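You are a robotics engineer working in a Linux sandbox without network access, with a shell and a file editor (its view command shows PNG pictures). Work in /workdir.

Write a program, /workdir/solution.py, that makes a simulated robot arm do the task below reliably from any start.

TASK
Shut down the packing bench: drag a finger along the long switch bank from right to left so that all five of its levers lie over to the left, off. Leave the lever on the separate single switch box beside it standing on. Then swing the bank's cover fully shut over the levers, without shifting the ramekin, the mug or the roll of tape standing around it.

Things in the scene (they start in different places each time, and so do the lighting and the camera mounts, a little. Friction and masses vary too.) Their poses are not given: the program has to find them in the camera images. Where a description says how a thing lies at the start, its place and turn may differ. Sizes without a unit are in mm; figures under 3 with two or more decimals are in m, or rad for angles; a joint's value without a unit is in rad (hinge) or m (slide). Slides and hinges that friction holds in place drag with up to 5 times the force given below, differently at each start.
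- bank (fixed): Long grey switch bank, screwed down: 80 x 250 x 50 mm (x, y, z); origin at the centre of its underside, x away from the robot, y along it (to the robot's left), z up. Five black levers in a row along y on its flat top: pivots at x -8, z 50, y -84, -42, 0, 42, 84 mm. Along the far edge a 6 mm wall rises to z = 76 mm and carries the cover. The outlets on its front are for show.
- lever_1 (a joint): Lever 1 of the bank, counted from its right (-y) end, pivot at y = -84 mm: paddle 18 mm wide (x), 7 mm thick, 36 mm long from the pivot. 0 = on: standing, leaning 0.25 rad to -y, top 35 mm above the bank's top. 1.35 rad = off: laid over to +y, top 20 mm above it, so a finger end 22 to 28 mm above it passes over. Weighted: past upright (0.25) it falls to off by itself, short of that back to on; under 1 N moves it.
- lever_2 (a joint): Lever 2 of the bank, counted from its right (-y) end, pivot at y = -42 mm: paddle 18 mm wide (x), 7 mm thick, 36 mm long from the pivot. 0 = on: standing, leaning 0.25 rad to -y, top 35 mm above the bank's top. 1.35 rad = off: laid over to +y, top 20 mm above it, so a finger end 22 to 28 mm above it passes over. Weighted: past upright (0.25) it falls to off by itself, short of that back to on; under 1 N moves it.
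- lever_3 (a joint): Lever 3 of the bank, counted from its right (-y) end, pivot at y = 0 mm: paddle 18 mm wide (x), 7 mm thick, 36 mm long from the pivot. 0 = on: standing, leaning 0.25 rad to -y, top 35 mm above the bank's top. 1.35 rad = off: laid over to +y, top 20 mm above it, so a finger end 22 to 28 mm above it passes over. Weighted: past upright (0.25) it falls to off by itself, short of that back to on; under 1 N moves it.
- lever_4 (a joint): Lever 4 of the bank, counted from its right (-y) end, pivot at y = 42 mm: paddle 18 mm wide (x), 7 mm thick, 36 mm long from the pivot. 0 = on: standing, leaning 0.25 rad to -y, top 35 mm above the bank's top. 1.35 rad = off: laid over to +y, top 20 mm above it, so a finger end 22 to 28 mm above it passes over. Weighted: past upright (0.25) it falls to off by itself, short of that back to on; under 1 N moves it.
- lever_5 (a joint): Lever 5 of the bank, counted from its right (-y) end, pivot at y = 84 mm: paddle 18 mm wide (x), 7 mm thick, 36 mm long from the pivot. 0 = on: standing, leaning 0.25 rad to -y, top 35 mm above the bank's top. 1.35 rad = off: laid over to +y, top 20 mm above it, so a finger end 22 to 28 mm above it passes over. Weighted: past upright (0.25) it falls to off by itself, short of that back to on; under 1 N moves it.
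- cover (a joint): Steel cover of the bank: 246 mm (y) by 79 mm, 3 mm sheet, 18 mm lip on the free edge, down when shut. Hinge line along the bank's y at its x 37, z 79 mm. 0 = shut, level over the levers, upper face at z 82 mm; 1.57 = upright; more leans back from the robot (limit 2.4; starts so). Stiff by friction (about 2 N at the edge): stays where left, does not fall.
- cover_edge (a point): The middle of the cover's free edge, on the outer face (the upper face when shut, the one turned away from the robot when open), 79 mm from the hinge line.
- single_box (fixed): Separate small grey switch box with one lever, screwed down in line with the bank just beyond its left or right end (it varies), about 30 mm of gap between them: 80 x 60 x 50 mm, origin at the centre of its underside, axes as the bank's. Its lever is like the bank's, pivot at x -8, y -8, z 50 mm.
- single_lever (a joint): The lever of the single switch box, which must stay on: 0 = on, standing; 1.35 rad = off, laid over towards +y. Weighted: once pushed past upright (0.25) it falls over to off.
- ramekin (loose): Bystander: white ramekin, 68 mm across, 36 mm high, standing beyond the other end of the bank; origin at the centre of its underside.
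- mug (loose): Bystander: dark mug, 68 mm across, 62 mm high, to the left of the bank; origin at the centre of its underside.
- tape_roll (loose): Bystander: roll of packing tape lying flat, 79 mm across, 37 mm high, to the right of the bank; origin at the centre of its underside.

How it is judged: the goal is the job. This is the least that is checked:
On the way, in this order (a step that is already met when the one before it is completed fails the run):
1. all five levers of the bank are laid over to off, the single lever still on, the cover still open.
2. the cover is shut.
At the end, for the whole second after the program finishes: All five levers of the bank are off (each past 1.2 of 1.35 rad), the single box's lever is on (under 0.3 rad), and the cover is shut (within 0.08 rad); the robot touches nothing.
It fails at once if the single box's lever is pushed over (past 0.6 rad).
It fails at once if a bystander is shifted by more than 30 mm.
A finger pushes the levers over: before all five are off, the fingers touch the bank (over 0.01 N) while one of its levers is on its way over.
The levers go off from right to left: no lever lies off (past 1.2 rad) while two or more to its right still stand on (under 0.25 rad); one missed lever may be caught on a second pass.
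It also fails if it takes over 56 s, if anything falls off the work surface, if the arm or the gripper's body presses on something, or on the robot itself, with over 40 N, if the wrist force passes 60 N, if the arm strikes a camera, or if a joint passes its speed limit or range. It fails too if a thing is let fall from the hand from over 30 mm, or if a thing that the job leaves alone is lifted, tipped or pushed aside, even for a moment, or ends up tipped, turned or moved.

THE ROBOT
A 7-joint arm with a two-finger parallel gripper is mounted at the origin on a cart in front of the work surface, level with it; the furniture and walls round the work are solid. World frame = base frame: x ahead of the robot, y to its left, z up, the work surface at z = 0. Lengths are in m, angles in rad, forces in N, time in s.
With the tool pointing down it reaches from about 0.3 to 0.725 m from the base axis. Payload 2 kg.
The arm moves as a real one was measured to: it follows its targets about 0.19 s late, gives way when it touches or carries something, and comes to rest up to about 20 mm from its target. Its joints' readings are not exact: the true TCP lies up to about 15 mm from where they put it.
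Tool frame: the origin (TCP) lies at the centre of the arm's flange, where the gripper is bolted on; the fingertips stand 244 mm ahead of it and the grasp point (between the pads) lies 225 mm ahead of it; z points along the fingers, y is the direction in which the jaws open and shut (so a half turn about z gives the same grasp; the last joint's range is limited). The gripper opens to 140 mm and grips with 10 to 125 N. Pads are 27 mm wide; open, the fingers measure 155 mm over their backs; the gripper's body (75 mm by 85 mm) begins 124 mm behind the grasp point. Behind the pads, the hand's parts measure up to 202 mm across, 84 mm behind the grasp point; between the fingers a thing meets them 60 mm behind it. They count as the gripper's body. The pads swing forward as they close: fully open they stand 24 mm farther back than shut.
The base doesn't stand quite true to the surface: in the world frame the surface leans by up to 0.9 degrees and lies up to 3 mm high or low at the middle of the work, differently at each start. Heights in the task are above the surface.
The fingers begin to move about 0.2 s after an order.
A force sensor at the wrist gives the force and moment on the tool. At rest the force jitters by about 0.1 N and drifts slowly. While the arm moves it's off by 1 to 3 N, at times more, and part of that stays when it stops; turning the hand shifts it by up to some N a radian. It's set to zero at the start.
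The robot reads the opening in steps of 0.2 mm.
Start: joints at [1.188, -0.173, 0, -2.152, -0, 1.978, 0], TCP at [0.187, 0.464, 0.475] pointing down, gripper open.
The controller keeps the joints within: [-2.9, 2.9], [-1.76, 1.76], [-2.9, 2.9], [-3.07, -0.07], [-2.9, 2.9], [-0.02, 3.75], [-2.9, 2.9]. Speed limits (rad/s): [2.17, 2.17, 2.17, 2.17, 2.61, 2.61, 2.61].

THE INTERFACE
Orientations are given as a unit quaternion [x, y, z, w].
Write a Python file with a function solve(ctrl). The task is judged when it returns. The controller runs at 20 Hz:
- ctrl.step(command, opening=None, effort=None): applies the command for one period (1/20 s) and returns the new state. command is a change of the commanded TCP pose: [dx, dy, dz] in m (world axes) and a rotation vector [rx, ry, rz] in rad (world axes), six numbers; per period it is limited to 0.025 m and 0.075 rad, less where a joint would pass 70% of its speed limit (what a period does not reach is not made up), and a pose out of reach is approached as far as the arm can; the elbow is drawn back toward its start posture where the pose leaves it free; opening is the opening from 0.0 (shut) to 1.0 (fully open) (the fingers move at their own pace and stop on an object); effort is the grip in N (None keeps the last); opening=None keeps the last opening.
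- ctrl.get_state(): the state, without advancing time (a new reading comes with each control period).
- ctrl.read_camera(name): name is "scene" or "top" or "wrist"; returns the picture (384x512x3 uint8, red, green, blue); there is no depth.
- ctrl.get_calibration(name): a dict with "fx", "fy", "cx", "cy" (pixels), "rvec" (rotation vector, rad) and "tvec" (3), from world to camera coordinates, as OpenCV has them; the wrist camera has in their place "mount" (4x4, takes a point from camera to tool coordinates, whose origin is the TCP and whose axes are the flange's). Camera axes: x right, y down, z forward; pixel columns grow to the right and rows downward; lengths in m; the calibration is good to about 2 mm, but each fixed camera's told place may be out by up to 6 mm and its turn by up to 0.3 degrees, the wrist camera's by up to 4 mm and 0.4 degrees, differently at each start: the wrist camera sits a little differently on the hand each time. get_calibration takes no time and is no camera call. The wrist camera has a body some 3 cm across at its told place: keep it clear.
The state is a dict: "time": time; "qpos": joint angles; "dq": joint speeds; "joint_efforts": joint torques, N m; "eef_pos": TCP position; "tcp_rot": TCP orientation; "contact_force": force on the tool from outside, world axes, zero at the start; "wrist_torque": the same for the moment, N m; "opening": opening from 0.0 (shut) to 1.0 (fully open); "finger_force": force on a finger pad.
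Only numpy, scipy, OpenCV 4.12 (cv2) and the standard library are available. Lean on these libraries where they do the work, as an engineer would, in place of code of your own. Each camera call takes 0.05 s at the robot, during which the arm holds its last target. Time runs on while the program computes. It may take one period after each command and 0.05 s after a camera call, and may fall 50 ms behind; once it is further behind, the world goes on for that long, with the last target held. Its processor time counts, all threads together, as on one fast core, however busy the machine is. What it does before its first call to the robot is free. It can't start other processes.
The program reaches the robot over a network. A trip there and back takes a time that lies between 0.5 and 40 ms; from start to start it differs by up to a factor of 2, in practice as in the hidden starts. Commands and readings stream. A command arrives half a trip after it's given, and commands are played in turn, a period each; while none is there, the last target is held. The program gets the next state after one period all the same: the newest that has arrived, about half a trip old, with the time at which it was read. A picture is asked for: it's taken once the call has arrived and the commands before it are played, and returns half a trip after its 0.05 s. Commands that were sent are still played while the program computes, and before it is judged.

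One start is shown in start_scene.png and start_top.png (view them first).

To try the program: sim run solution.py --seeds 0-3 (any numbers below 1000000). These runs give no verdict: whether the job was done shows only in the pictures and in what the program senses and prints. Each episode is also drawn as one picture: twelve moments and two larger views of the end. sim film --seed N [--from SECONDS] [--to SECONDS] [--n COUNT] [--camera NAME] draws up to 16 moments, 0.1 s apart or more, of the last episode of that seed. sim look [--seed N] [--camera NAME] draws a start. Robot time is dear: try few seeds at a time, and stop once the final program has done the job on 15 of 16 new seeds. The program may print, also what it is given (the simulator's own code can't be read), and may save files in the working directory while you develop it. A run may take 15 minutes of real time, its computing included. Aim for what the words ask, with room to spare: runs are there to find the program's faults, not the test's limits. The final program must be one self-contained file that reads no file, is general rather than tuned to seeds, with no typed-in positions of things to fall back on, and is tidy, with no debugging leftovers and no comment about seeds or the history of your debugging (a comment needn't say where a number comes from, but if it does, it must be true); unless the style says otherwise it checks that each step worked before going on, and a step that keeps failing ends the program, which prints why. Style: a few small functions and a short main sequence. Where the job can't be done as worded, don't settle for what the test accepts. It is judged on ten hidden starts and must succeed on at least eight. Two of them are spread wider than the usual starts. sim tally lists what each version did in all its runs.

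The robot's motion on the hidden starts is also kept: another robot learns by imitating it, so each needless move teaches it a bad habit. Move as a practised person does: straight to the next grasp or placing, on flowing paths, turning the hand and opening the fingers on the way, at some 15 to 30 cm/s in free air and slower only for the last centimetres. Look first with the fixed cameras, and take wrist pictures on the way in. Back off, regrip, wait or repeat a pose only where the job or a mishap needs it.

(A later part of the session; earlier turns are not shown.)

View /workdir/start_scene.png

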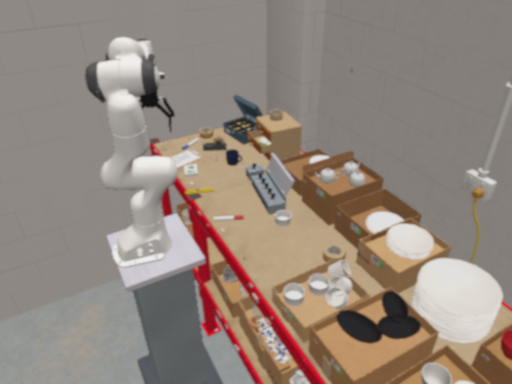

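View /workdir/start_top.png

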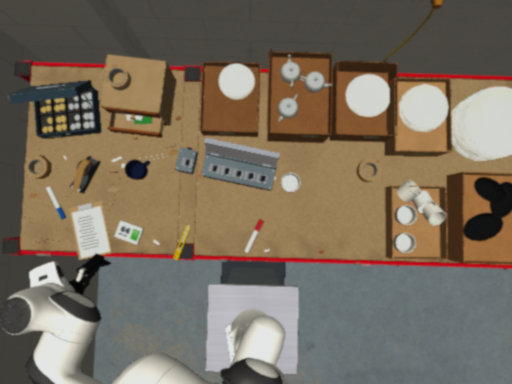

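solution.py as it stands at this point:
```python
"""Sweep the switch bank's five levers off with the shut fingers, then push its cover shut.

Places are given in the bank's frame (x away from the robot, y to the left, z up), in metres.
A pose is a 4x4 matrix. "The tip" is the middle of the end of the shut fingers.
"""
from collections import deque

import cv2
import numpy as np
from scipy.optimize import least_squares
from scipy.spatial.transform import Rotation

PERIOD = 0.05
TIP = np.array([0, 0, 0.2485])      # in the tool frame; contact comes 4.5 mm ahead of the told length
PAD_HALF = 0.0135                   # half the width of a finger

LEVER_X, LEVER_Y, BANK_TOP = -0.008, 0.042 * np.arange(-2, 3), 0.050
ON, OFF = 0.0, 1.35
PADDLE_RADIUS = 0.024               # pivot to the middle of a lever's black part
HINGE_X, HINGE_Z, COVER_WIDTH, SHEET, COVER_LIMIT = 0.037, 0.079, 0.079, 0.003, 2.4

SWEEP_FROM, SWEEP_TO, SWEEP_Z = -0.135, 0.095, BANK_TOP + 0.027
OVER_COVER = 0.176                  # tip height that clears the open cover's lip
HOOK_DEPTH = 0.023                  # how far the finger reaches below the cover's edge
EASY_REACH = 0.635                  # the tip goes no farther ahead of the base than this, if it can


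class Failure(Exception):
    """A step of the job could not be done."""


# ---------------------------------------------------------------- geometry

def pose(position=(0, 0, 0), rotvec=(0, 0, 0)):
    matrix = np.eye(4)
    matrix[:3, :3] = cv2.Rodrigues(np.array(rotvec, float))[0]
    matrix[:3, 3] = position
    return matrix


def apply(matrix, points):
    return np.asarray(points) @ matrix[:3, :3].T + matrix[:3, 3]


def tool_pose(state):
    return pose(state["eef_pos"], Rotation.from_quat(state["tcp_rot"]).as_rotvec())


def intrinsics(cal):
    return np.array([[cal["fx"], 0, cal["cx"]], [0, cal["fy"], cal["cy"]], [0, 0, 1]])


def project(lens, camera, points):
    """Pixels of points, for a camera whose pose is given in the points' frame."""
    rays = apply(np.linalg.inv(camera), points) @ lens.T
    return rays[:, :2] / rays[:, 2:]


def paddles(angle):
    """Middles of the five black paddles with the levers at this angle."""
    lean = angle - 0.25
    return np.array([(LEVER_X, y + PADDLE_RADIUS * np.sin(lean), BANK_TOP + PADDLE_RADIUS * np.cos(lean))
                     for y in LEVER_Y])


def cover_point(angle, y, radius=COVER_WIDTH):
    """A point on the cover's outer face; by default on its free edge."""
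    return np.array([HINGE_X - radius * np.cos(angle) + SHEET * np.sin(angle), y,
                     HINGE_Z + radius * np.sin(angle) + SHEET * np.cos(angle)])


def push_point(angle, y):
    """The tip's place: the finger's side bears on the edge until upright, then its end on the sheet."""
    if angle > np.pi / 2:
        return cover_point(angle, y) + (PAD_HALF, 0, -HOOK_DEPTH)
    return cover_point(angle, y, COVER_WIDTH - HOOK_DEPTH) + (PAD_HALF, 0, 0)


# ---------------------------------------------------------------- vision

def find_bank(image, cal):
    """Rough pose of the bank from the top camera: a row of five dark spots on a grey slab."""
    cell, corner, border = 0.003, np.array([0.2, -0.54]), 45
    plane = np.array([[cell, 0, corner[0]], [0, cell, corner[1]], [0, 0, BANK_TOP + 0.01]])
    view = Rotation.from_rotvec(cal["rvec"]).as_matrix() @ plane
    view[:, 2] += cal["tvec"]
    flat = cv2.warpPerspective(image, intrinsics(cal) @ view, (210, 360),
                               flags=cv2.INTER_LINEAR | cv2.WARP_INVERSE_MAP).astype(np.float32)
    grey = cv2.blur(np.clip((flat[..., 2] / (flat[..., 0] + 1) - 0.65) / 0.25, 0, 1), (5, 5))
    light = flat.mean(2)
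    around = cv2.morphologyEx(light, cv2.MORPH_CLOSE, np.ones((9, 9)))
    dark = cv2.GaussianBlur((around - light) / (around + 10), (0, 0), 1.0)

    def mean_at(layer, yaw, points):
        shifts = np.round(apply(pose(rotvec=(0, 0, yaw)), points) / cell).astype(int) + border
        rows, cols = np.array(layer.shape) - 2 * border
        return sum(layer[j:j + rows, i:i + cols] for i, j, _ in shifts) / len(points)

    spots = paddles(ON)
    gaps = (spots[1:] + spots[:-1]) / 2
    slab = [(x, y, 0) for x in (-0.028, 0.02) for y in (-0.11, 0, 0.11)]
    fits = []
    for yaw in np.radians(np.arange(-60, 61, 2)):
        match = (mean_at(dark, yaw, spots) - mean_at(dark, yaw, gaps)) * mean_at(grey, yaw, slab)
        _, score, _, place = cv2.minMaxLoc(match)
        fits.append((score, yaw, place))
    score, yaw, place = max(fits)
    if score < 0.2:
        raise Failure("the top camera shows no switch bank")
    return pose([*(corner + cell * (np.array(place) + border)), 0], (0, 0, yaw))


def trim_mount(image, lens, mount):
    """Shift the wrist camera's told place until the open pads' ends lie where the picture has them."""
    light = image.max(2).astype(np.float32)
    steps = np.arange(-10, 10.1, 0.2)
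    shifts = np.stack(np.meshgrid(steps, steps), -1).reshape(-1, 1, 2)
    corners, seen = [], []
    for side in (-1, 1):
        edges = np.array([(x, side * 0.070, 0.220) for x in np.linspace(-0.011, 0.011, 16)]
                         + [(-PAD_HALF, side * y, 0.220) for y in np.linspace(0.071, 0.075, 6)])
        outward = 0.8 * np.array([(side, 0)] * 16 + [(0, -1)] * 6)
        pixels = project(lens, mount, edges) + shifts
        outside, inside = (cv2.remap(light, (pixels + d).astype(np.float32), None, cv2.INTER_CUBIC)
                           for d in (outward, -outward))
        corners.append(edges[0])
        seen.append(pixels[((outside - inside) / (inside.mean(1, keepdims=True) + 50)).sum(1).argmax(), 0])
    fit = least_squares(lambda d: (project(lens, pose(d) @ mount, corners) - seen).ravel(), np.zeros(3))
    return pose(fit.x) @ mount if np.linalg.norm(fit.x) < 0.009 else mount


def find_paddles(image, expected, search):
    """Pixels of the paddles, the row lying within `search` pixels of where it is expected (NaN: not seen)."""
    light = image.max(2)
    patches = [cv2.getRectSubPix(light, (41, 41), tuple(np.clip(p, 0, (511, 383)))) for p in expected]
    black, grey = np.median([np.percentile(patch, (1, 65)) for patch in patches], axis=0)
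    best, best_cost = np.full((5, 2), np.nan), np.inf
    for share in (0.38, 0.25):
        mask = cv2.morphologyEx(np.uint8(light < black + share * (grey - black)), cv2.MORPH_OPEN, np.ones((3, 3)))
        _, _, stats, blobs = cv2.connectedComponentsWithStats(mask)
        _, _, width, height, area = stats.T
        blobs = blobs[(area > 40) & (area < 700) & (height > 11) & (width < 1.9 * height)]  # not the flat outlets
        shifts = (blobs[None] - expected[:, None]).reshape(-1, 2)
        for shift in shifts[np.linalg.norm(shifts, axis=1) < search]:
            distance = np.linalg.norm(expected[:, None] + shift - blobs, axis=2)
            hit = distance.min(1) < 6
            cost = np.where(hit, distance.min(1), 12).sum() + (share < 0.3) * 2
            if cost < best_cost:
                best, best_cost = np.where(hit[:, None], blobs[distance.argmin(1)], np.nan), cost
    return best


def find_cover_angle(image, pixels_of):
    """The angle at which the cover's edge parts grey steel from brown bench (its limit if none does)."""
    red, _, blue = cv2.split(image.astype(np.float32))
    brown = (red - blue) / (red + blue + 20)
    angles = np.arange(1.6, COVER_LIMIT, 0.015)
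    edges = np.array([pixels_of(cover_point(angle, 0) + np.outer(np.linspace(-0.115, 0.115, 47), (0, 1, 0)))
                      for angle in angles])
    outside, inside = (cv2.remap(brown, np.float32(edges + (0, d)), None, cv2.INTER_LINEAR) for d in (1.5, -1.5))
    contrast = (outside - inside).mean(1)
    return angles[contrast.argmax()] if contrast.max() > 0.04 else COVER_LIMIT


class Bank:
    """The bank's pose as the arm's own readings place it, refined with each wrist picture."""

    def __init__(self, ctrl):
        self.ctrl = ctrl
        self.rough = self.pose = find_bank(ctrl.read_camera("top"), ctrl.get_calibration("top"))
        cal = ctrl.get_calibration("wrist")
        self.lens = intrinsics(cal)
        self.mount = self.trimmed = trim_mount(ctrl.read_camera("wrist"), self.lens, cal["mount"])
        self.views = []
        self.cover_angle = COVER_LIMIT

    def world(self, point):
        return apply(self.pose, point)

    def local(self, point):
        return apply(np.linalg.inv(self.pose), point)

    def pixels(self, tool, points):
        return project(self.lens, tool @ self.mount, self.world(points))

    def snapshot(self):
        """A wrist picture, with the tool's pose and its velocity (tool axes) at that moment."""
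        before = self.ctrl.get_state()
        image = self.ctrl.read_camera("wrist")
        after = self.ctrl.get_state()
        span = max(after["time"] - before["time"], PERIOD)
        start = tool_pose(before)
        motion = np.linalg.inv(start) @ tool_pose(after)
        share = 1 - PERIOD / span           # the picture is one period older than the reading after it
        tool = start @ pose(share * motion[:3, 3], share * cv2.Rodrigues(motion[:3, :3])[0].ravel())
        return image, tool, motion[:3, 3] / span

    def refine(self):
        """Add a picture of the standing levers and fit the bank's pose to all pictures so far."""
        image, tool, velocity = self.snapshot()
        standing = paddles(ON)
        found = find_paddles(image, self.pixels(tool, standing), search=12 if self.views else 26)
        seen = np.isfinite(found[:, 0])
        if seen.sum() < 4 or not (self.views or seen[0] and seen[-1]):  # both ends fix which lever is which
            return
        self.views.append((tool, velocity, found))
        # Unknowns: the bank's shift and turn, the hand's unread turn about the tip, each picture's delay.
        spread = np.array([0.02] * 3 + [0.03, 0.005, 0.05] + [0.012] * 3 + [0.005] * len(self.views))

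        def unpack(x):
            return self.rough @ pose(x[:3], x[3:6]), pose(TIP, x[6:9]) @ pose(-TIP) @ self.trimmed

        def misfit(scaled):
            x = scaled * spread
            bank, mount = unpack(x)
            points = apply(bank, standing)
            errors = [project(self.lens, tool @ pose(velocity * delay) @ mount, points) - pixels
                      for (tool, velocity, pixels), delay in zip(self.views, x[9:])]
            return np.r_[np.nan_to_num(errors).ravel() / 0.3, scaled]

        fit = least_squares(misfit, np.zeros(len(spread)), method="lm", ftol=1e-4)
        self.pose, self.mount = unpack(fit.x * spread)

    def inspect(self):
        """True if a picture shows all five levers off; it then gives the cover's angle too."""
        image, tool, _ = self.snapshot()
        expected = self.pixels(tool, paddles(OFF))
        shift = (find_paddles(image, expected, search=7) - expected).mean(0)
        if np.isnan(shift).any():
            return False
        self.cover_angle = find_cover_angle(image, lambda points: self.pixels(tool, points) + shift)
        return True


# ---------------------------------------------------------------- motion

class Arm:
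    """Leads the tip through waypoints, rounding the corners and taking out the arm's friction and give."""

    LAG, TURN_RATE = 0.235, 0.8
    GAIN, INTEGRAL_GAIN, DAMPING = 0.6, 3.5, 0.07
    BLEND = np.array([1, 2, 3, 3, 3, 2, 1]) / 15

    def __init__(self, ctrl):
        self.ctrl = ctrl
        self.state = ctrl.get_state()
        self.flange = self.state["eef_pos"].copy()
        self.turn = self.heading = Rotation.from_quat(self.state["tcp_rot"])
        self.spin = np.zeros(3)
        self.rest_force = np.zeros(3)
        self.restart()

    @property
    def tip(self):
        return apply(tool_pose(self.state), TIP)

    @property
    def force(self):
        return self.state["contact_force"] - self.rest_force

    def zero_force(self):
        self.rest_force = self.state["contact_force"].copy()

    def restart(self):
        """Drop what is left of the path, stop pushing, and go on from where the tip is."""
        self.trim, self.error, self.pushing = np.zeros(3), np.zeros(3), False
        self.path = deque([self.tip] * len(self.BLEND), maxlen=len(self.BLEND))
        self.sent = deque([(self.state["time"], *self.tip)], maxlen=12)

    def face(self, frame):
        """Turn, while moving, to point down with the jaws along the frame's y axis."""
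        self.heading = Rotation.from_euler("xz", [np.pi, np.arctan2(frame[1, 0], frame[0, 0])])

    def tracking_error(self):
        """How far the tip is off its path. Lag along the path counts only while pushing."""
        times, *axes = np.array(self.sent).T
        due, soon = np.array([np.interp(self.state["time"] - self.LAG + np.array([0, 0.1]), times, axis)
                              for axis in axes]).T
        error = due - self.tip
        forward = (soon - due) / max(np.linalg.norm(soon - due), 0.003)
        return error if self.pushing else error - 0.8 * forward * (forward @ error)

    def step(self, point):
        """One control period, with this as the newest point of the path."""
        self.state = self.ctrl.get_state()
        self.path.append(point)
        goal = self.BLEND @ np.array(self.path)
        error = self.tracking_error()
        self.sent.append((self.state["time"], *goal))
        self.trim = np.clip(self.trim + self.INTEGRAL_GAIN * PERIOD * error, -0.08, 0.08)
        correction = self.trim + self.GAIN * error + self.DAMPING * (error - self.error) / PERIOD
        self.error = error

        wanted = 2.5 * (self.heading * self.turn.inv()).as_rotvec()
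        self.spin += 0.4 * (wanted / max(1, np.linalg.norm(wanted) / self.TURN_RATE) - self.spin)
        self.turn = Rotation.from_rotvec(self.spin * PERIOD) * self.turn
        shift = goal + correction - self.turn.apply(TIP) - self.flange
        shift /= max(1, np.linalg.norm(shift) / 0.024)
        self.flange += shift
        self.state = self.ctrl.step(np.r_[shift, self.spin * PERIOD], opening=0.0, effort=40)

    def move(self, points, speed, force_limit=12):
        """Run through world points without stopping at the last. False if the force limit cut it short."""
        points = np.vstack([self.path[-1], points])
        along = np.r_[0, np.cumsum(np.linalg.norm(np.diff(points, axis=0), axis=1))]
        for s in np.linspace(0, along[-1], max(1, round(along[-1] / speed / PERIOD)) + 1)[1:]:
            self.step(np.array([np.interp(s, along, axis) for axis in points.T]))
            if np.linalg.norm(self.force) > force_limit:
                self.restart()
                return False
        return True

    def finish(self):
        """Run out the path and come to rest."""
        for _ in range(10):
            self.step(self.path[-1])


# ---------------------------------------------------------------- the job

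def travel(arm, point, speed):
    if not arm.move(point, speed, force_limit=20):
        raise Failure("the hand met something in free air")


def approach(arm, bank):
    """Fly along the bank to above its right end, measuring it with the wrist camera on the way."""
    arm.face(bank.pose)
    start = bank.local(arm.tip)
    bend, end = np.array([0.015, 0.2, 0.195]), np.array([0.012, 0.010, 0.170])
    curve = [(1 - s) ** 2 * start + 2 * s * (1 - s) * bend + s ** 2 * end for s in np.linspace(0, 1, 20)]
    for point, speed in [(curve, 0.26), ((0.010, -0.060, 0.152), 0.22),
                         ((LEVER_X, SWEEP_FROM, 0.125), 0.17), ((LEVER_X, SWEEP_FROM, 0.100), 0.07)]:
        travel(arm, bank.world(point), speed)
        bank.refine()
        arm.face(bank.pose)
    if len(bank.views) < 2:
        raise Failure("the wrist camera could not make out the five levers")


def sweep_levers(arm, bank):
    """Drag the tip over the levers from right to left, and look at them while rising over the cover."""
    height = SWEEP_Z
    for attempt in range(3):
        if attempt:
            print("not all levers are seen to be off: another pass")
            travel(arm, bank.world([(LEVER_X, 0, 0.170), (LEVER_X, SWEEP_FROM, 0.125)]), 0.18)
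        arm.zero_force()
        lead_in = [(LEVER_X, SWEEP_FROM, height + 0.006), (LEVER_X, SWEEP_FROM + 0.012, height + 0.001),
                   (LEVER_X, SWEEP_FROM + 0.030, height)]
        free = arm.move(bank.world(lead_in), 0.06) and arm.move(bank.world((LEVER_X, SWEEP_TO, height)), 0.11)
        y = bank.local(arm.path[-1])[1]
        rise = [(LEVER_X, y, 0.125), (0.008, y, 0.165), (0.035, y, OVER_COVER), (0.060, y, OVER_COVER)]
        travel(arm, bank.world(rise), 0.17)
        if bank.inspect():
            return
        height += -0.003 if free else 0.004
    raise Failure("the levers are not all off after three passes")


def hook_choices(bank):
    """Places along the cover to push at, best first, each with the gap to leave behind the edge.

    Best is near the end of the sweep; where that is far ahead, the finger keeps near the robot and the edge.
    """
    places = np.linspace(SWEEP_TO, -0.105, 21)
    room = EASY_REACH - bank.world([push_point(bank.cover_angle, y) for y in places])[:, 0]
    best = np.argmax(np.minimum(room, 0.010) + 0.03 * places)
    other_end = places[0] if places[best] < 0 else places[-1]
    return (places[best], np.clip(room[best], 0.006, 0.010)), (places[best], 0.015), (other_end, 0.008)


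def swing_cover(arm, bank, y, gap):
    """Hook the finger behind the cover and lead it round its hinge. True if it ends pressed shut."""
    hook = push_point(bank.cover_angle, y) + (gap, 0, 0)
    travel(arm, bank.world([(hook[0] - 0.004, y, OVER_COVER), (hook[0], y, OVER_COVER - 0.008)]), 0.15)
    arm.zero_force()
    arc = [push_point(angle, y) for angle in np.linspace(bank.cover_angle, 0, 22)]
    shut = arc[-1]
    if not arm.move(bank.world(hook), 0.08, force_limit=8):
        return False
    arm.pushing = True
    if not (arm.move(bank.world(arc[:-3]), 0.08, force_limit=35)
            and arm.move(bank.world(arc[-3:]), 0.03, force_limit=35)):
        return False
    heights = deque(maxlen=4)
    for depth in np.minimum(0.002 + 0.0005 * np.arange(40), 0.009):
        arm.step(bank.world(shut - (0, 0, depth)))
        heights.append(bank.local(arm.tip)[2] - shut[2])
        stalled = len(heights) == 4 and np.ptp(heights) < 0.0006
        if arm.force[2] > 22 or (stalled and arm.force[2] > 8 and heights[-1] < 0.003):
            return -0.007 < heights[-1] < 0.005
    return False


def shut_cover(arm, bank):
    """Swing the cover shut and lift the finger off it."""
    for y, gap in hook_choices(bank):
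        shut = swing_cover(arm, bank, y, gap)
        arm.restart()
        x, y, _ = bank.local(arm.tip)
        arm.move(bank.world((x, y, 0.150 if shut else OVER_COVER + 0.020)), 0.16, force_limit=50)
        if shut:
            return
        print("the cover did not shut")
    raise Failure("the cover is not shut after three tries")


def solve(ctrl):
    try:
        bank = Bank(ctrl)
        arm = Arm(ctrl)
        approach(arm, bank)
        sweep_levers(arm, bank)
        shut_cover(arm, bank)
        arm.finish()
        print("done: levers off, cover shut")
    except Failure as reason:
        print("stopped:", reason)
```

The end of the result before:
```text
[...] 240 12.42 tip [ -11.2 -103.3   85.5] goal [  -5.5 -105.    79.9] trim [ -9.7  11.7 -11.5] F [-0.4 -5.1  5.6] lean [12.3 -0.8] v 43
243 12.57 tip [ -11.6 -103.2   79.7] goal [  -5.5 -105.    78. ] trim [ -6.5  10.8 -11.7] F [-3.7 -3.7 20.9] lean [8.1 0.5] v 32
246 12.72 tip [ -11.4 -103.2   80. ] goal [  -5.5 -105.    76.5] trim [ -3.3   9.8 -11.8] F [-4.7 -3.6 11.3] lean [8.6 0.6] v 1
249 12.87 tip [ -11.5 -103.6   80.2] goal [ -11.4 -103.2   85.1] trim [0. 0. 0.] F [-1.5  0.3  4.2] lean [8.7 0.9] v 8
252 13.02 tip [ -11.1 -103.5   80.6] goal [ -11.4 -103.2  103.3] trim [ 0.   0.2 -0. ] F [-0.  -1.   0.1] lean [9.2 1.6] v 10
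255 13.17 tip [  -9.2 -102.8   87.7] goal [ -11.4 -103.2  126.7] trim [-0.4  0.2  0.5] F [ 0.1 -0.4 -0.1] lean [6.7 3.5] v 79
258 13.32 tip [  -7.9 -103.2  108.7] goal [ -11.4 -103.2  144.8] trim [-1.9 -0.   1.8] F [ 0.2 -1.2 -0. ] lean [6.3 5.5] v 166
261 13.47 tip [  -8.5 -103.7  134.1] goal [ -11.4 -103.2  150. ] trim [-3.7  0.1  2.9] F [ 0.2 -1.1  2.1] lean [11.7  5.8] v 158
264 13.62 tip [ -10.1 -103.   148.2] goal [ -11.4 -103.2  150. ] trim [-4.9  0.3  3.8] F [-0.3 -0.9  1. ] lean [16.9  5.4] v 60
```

```bash
cd /workdir; (cat solution.py; cat <<'E'
SWEEP_Z=BANK_TOP+0.036
_h=hook_choices
def hook_choices(b):
    c=list(_h(b));c[0]=(c[0][0],-0.018);return c
E
) > dev/fault.py; sim run dev/fault.py --seeds 8-9; sed -n 175,400p solution.py
```

```text
seed 8: ran (18.52 s)
  peaks (forces smoothed over 0.04 s; joint_speed as a share of its limit): {'wrist_N': 17.57, 'joint_speed': 0.21}
  printed:
    not all levers are seen to be off: another pass
    the cover did not shut
    done: levers off, cover shut
seed 9: ran (18.02 s)
  peaks (forces smoothed over 0.04 s; joint_speed as a share of its limit): {'wrist_N': 8.68, 'joint_speed': 0.21}
  printed:
    not all levers are seen to be off: another pass
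    not all levers are seen to be off: another pass
    stopped: the levers are not all off after three passes
seed 8 drawn, picture: /workdir/pics/film_34_8.png
seed 9 drawn, picture: /workdir/pics/film_34_9.png
2 run
        self.cover_angle = COVER_LIMIT

    def world(self, point):
        return apply(self.pose, point)

    def local(self, point):
        return apply(np.linalg.inv(self.pose), point)

    def pixels(self, tool, points):
        return project(self.lens, tool @ self.mount, self.world(points))

    def snapshot(self):
        """A wrist picture, with the tool's pose and its velocity (tool axes) at that moment."""
        before = self.ctrl.get_state()
        image = self.ctrl.read_camera("wrist")
        after = self.ctrl.get_state()
        span = max(after["time"] - before["time"], PERIOD)
        start = tool_pose(before)
        motion = np.linalg.inv(start) @ tool_pose(after)
        share = 1 - PERIOD / span           # the picture is one period older than the reading after it
        tool = start @ pose(share * motion[:3, 3], share * cv2.Rodrigues(motion[:3, :3])[0].ravel())
        return image, tool, motion[:3, 3] / span

    def refine(self):
        """Add a picture of the standing levers and fit the bank's pose to all pictures so far."""
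        image, tool, velocity = self.snapshot()
        standing = paddles(ON)
        found = find_paddles(image, self.pixels(tool, standing), search=12 if self.views else 26)
        seen = np.isfinite(found[:, 0])
        if seen.sum() < 4 or not (self.views or seen[0] and seen[-1]):  # both ends fix which lever is which
            return
        self.views.append((tool, velocity, found))
        # Unknowns: the bank's shift and turn, the hand's unread turn about the tip, each picture's delay.
        spread = np.array([0.02] * 3 + [0.03, 0.005, 0.05] + [0.012] * 3 + [0.005] * len(self.views))

        def unpack(x):
            return self.rough @ pose(x[:3], x[3:6]), pose(TIP, x[6:9]) @ pose(-TIP) @ self.trimmed

        def misfit(scaled):
            x = scaled * spread
            bank, mount = unpack(x)
            points = apply(bank, standing)
            errors = [project(self.lens, tool @ pose(velocity * delay) @ mount, points) - pixels
                      for (tool, velocity, pixels), delay in zip(self.views, x[9:])]
            return np.r_[np.nan_to_num(errors).ravel() / 0.3, scaled]

        fit = least_squares(misfit, np.zeros(len(spread)), method="lm", ftol=1e-4)
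        self.pose, self.mount = unpack(fit.x * spread)

    def inspect(self):
        """True if a picture shows all five levers off; it then gives the cover's angle too."""
        image, tool, _ = self.snapshot()
        expected = self.pixels(tool, paddles(OFF))
        shift = (find_paddles(image, expected, search=7) - expected).mean(0)
        if np.isnan(shift).any():
            return False
        self.cover_angle = find_cover_angle(image, lambda points: self.pixels(tool, points) + shift)
        return True


# ---------------------------------------------------------------- motion

class Arm:
    """Leads the tip through waypoints, rounding the corners and taking out the arm's friction and give."""

    LAG, TURN_RATE = 0.235, 0.8
    GAIN, INTEGRAL_GAIN, DAMPING = 0.6, 3.5, 0.07
    BLEND = np.array([1, 2, 3, 3, 3, 2, 1]) / 15

    def __init__(self, ctrl):
        self.ctrl = ctrl
        self.state = ctrl.get_state()
        self.flange = self.state["eef_pos"].copy()
        self.turn = self.heading = Rotation.from_quat(self.state["tcp_rot"])
        self.spin = np.zeros(3)
        self.rest_force = np.zeros(3)
        self.restart()

    @property
    def tip(self):
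        return apply(tool_pose(self.state), TIP)

    @property
    def force(self):
        return self.state["contact_force"] - self.rest_force

    def zero_force(self):
        self.rest_force = self.state["contact_force"].copy()

    def restart(self):
        """Drop what is left of the path, stop pushing, and go on from where the tip is."""
        self.trim, self.error, self.pushing = np.zeros(3), np.zeros(3), False
        self.path = deque([self.tip] * len(self.BLEND), maxlen=len(self.BLEND))
        self.sent = deque([(self.state["time"], *self.tip)], maxlen=12)

    def face(self, frame):
        """Turn, while moving, to point down with the jaws along the frame's y axis."""
        self.heading = Rotation.from_euler("xz", [np.pi, np.arctan2(frame[1, 0], frame[0, 0])])

    def tracking_error(self):
        """How far the tip is off its path. Lag along the path counts only while pushing."""
        times, *axes = np.array(self.sent).T
        due, soon = np.array([np.interp(self.state["time"] - self.LAG + np.array([0, 0.1]), times, axis)
                              for axis in axes]).T
        error = due - self.tip
        forward = (soon - due) / max(np.linalg.norm(soon - due), 0.003)
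        return error if self.pushing else error - 0.8 * forward * (forward @ error)

    def step(self, point):
        """One control period, with this as the newest point of the path."""
        self.state = self.ctrl.get_state()
        self.path.append(point)
        goal = self.BLEND @ np.array(self.path)
        error = self.tracking_error()
        self.sent.append((self.state["time"], *goal))
        self.trim = np.clip(self.trim + self.INTEGRAL_GAIN * PERIOD * error, -0.08, 0.08)
        correction = self.trim + self.GAIN * error + self.DAMPING * (error - self.error) / PERIOD
        self.error = error

        wanted = 2.5 * (self.heading * self.turn.inv()).as_rotvec()
        self.spin += 0.4 * (wanted / max(1, np.linalg.norm(wanted) / self.TURN_RATE) - self.spin)
        self.turn = Rotation.from_rotvec(self.spin * PERIOD) * self.turn
        shift = goal + correction - self.turn.apply(TIP) - self.flange
        shift /= max(1, np.linalg.norm(shift) / 0.024)
        self.flange += shift
        self.state = self.ctrl.step(np.r_[shift, self.spin * PERIOD], opening=0.0, effort=40)

    def move(self, points, speed, force_limit=12):
        """Run through world points without stopping at the last. False if the force limit cut it short."""
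        points = np.vstack([self.path[-1], points])
        along = np.r_[0, np.cumsum(np.linalg.norm(np.diff(points, axis=0), axis=1))]
        for s in np.linspace(0, along[-1], max(1, round(along[-1] / speed / PERIOD)) + 1)[1:]:
            self.step(np.array([np.interp(s, along, axis) for axis in points.T]))
            if np.linalg.norm(self.force) > force_limit:
                self.restart()
                return False
        return True

    def finish(self):
        """Run out the path and come to rest."""
        for _ in range(10):
            self.step(self.path[-1])


# ---------------------------------------------------------------- the job

def travel(arm, point, speed):
    if not arm.move(point, speed, force_limit=20):
        raise Failure("the hand met something in free air")


def approach(arm, bank):
    """Fly along the bank to above its right end, measuring it with the wrist camera on the way."""
    arm.face(bank.pose)
    start = bank.local(arm.tip)
    bend, end = np.array([0.015, 0.2, 0.195]), np.array([0.012, 0.010, 0.170])
    curve = [(1 - s) ** 2 * start + 2 * s * (1 - s) * bend + s ** 2 * end for s in np.linspace(0, 1, 20)]
    for point, speed in [(curve, 0.26), ((0.010, -0.060, 0.152), 0.22),
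                         ((LEVER_X, SWEEP_FROM, 0.125), 0.17), ((LEVER_X, SWEEP_FROM, 0.100), 0.07)]:
        travel(arm, bank.world(point), speed)
        bank.refine()
        arm.face(bank.pose)
    if len(bank.views) < 2:
        raise Failure("the wrist camera could not make out the five levers")


def sweep_levers(arm, bank):
    """Drag the tip over the levers from right to left, and look at them while rising over the cover."""
    height = SWEEP_Z
    for attempt in range(3):
        if attempt:
            print("not all levers are seen to be off: another pass")
            travel(arm, bank.world([(LEVER_X, 0, 0.170), (LEVER_X, SWEEP_FROM, 0.125)]), 0.18)
        arm.zero_force()
        lead_in = [(LEVER_X, SWEEP_FROM, height + 0.006), (LEVER_X, SWEEP_FROM + 0.012, height + 0.001),
                   (LEVER_X, SWEEP_FROM + 0.030, height)]
        free = arm.move(bank.world(lead_in), 0.06) and arm.move(bank.world((LEVER_X, SWEEP_TO, height)), 0.11)
        y = bank.local(arm.path[-1])[1]
        rise = [(LEVER_X, y, 0.125), (0.008, y, 0.165), (0.035, y, OVER_COVER), (0.060, y, OVER_COVER)]
        travel(arm, bank.world(rise), 0.17)
        if bank.inspect():
            return
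        height += -0.003 if free else 0.004
    raise Failure("the levers are not all off after three passes")


def hook_choices(bank):
    """Places along the cover to push at, best first, each with the gap to leave behind the edge.

    Best is near the end of the sweep; where that is far ahead, the finger keeps near the robot and the edge.
    """
    places = np.linspace(SWEEP_TO, -0.105, 21)
    room = EASY_REACH - bank.world([push_point(bank.cover_angle, y) for y in places])[:, 0]
    best = np.argmax(np.minimum(room, 0.010) + 0.03 * places)
    other_end = places[0] if places[best] < 0 else places[-1]
    return (places[best], np.clip(room[best], 0.006, 0.010)), (places[best], 0.015), (other_end, 0.008)


def swing_cover(arm, bank, y, gap):
    """Hook the finger behind the cover and lead it round its hinge. True if it ends pressed shut."""
    hook = push_point(bank.cover_angle, y) + (gap, 0, 0)
    travel(arm, bank.world([(hook[0] - 0.004, y, OVER_COVER), (hook[0], y, OVER_COVER - 0.008)]), 0.15)
    arm.zero_force()
    arc = [push_point(angle, y) for angle in np.linspace(bank.cover_angle, 0, 22)]
    shut = arc[-1]
    if not arm.move(bank.world(hook), 0.08, force_limit=8):
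        return False
    arm.pushing = True
    if not (arm.move(bank.world(arc[:-3]), 0.08, force_limit=35)
            and arm.move(bank.world(arc[-3:]), 0.03, force_limit=35)):
        return False
    heights = deque(maxlen=4)
    for depth in np.minimum(0.002 + 0.0005 * np.arange(40), 0.009):
        arm.step(bank.world(shut - (0, 0, depth)))
        heights.append(bank.local(arm.tip)[2] - shut[2])
        stalled = len(heights) == 4 and np.ptp(heights) < 0.0006
        if arm.force[2] > 22 or (stalled and arm.force[2] > 8 and heights[-1] < 0.003):
            return -0.007 < heights[-1] < 0.005
    return False


def shut_cover(arm, bank):
    """Swing the cover shut and lift the finger off it."""
    for y, gap in hook_choices(bank):
        shut = swing_cover(arm, bank, y, gap)
        arm.restart()
```

```bash
cd /workdir; sim film --seed 9 --from 4.6 --to 18 --n 16 --camera wrist; cp pics/$(ls -t pics | head -1) dev/f.png
```

View /workdir/dev/f.png

```text
picture: /workdir/pics/part_1_9.png
```

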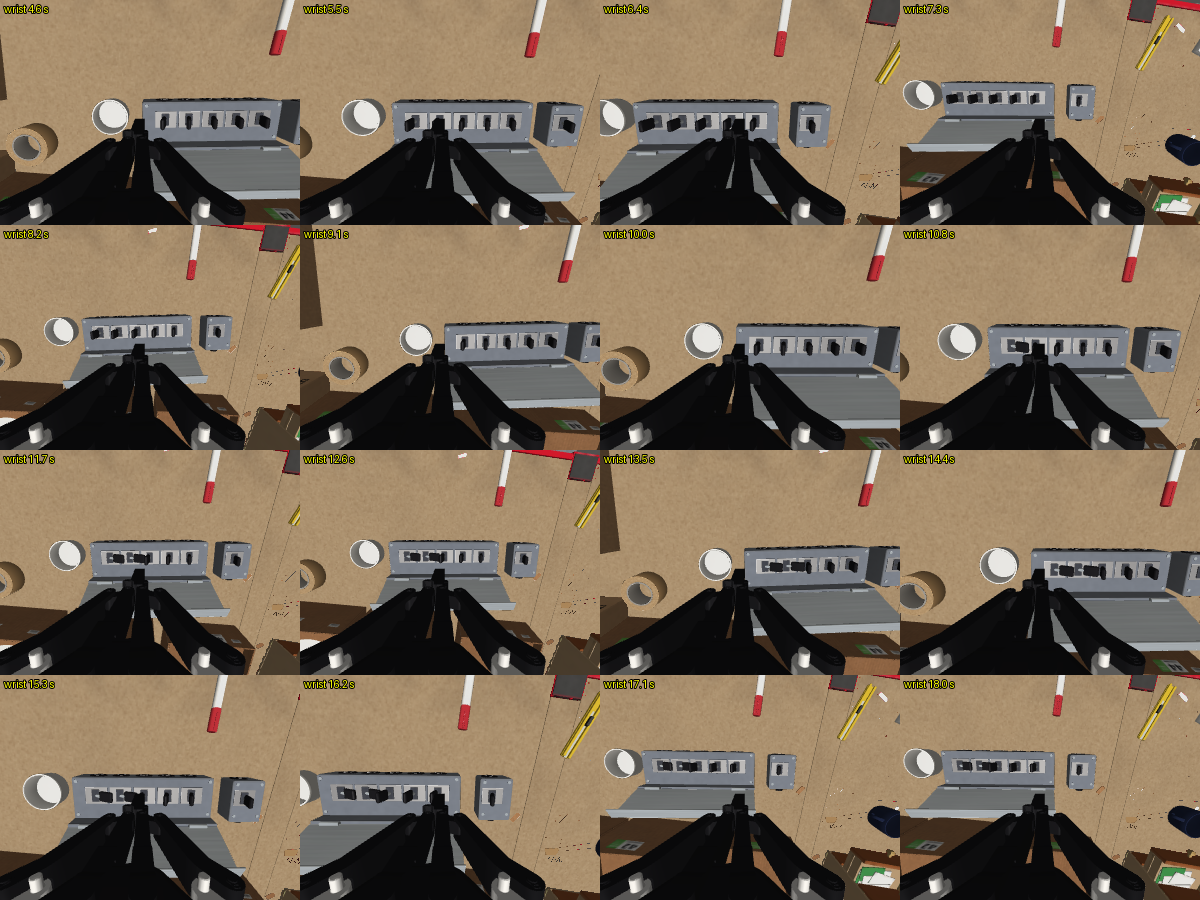

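```bash
cd /workdir; python - <<'E'
s=open('solution.py').read()
def rep(a,b):
    global s
    assert a in s,a
    s=s.replace(a,b)
rep("BANK_TOP + 0.027","BANK_TOP + 0.026")
rep("""    height = SWEEP_Z
    for attempt in range(3):
""","""    for attempt, height in enumerate(SWEEP_Z + np.array([0, -0.004, 0.004])):
""")
rep("""        free = arm.move(bank.world(lead_in), 0.06) and arm.move(bank.world((LEVER_X, SWEEP_TO, height)), 0.11)
""","""        if arm.move(bank.world(lead_in), 0.06):
            arm.move(bank.world((LEVER_X, SWEEP_TO, height)), 0.11)
""")
rep("        height += -0.003 if free else 0.004\n","")
rep("def travel(arm, point, speed):\n    if not arm.move(point,",'def travel(arm, points, speed):\n    """Move through free air, where any contact ends the job."""\n    if not arm.move(points,')
rep("for point, speed in [(curve","for leg, speed in [(curve")
rep("                         ((LEVER_X, SWEEP_FROM, 0.125), 0.17)","                       ((LEVER_X, SWEEP_FROM, 0.125), 0.17)")
rep("bank.world(point), speed)","bank.world(leg), speed)")
open('solution.py','w').write(s)
E
sim run solution.py --seeds 100-107 | tee dev/final1.txt | grep -v drawn
```

```text
seed 100: ran (12.26 s)
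  peaks (forces smoothed over 0.04 s; joint_speed as a share of its limit): {'wrist_N': 11.73, 'joint_speed': 0.22}
  printed:
    done: levers off, cover shut
seed 101: ran (13.57 s)
  peaks (forces smoothed over 0.04 s; joint_speed as a share of its limit): {'wrist_N': 14.45, 'joint_speed': 0.25}
  printed:
    done: levers off, cover shut
seed 102: ran (13.27 s)
  peaks (forces smoothed over 0.04 s; joint_speed as a share of its limit): {'wrist_N': 17.48, 'joint_speed': 0.26}
  printed:
    done: levers off, cover shut
seed 103: ran (13.07 s)
  peaks (forces smoothed over 0.04 s; joint_speed as a share of its limit): {'wrist_N': 15.48, 'joint_speed': 0.25}
  printed:
    done: levers off, cover shut
seed 104: ran (13.42 s)
  peaks (forces smoothed over 0.04 s; joint_speed as a share of its limit): {'wrist_N': 12.78, 'joint_speed': 0.28}
  printed:
    done: levers off, cover shut
seed 105: ran (12.97 s)
  peaks (forces smoothed over 0.04 s; joint_speed as a share of its limit): {'wrist_N': 11.71, 'joint_speed': 0.32}
  printed:
    done: levers off, cover shut
seed 106: ran (13.62 s)
  peaks (forces smoothed over 0.04 s; joint_speed as a share of its limit): {'wrist_N': 25.92, 'joint_speed': 0.23}
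  printed:
    done: levers off, cover shut
seed 107: ran (12.92 s)
  peaks (forces smoothed over 0.04 s; joint_speed as a share of its limit): {'wrist_N': 13.37, 'joint_speed': 0.23}
  printed:
    done: levers off, cover shut
8 run
```

```bash
cd /workdir; sim run solution.py --seeds 108-115 | tee dev/final2.txt | grep -v drawn; python - <<'E'
import cv2,glob,os,numpy as np
ims=[]
for s in range(100,116):
    f=max(glob.glob(f'pics/film_*_{s}.png'),key=os.path.getmtime);im=cv2.imread(f)[675:,:600][130:330]
    cv2.putText(im,str(s),(5,20),0,.7,(0,255,255),2);ims.append(im)
cv2.imwrite('dev/m.png',np.vstack([np.hstack(ims[k:k+2]) for k in range(0,16,2)]))
E
sim film --seed 106 --from 7.5 --to 13 --n 12 --camera scene; cp pics/$(ls -t pics | head -1) dev/f.png; sim tally
```

View /workdir/dev/m.png

View /workdir/dev/f.png

```text
seed 108: ran (13.37 s)
  peaks (forces smoothed over 0.04 s; joint_speed as a share of its limit): {'wrist_N': 19.57, 'joint_speed': 0.28}
  printed:
    done: levers off, cover shut
seed 109: ran (13.37 s)
  peaks (forces smoothed over 0.04 s; joint_speed as a share of its limit): {'wrist_N': 16.73, 'joint_speed': 0.2}
  printed:
    done: levers off, cover shut
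seed 110: ran (13.17 s)
  peaks (forces smoothed over 0.04 s; joint_speed as a share of its limit): {'wrist_N': 11.02, 'joint_speed': 0.32}
  printed:
    done: levers off, cover shut
seed 111: ran (12.82 s)
  peaks (forces smoothed over 0.04 s; joint_speed as a share of its limit): {'wrist_N': 11.34, 'joint_speed': 0.26}
  printed:
    done: levers off, cover shut
seed 112: ran (13.27 s)
  peaks (forces smoothed over 0.04 s; joint_speed as a share of its limit): {'wrist_N': 15.66, 'joint_speed': 0.25}
  printed:
    done: levers off, cover shut
seed 113: ran (13.71 s)
  peaks (forces smoothed over 0.04 s; joint_speed as a share of its limit): {'wrist_N': 11.07, 'joint_speed': 0.31}
  printed:
    done: levers off, cover shut
seed 114: ran (13.77 s)
  peaks (forces smoothed over 0.04 s; joint_speed as a share of its limit): {'wrist_N': 15.78, 'joint_speed': 0.28}
  printed:
    done: levers off, cover shut
seed 115: ran (12.92 s)
  peaks (forces smoothed over 0.04 s; joint_speed as a share of its limit): {'wrist_N': 20.35, 'joint_speed': 0.26}
  printed:
    done: levers off, cover shut
8 run
picture: /workdir/pics/part_2_106.png
version 1, dev/grab.py: 2 runs, on seeds 0-1; peak wrist force 0 N, highest fall 0 mm, largest shift of a thing to be left alone 0 mm
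version 2, dev/exp1.py: 2 runs, on seeds 0-1; peak wrist force 2 N, highest fall 0 mm, largest shift of a thing to be left alone 0 mm
version 3, dev/t.py: 3 runs, on seeds 2-4; peak wrist force 2 N, highest fall 0 mm, largest shift of a thing to be left alone 0 mm
version 4, dev/t.py: 4 runs, on seeds 2-5; peak wrist force 7 N, highest fall 0 mm, largest shift of a thing to be left alone 0 mm
version 5, dev/t.py: 3 runs, on seeds 2-4; peak wrist force 26 N, highest fall 0 mm, largest shift of a thing to be left alone 0 mm
version 6, dev/t.py: 4 runs, on seeds 5-8; peak wrist force 2 N, highest fall 0 mm, largest shift of a thing to be left alone 0 mm
version 7, dev/t.py: 3 runs, on seeds 5-7; peak wrist force 21 N, highest fall 0 mm, largest shift of a thing to be left alone 0 mm
version 8, dev/t.py: 6 runs, on seeds 10-11,17,31,35,41; peak wrist force 20 N, highest fall 0 mm, largest shift of a thing to be left alone 0 mm
version 9, dev/t.py: 3 runs, on seeds 7,17,31; peak wrist force 20 N, highest fall 0 mm, largest shift of a thing to be left alone 0 mm
version 10, dev/t.py: 2 runs, on seeds 17,31; peak wrist force 16 N, highest fall 0 mm, largest shift of a thing to be left alone 0 mm
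version 11, dev/fault.py: 2 runs, on seeds 8-9; peak wrist force 18 N, highest fall 0 mm, largest shift of a thing to be left alone 0 mm
version 12, solution.py as it stands: 16 runs, on seeds 100-115; peak wrist force 26 N, highest fall 0 mm, largest shift of a thing to be left alone 0 mm
```

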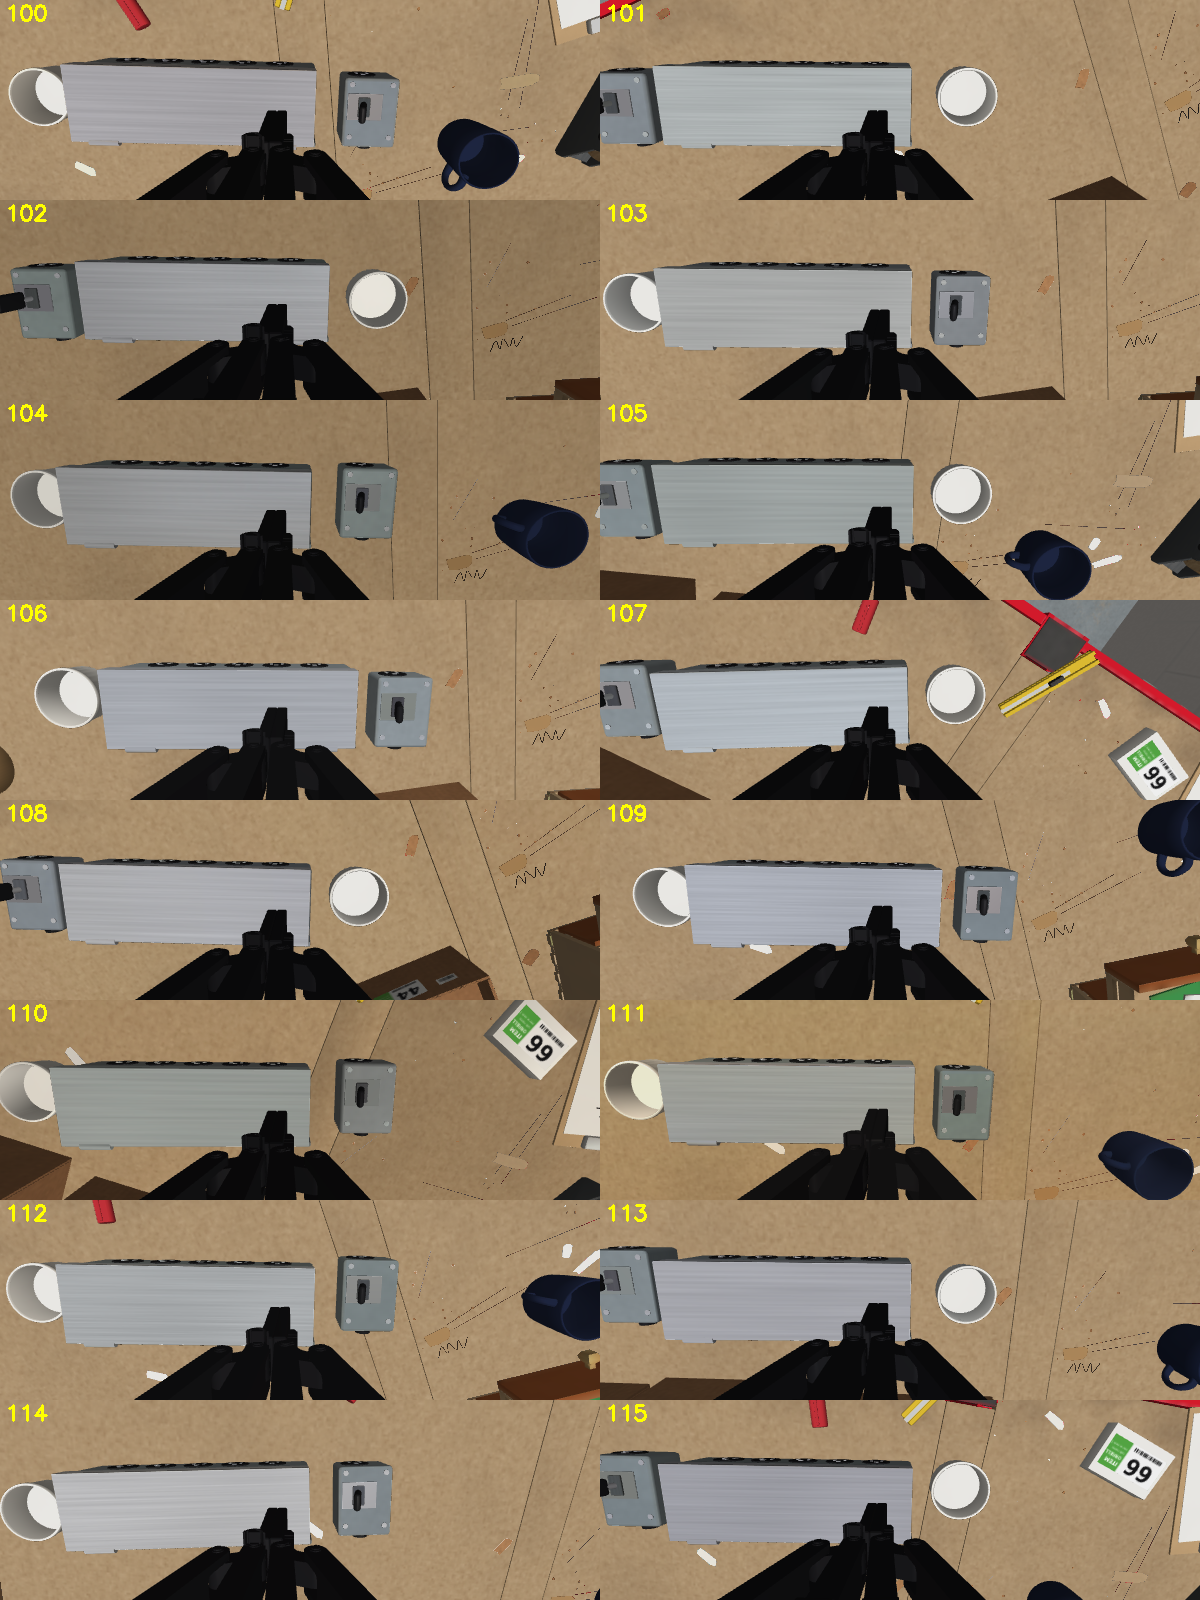

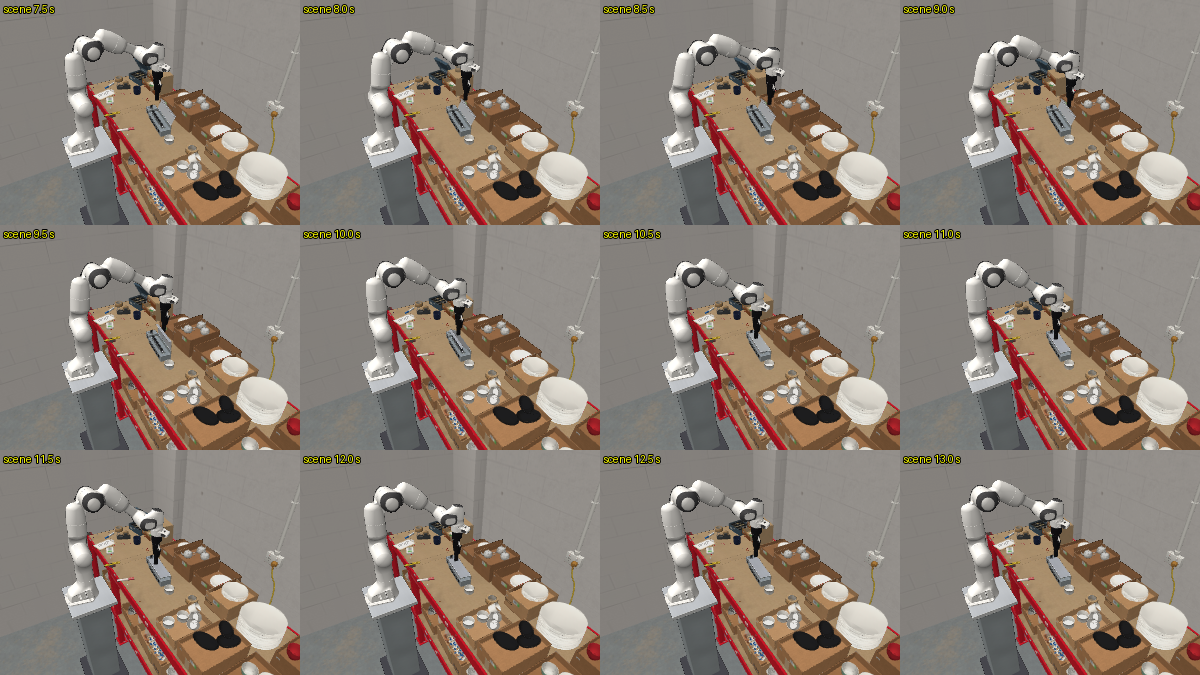

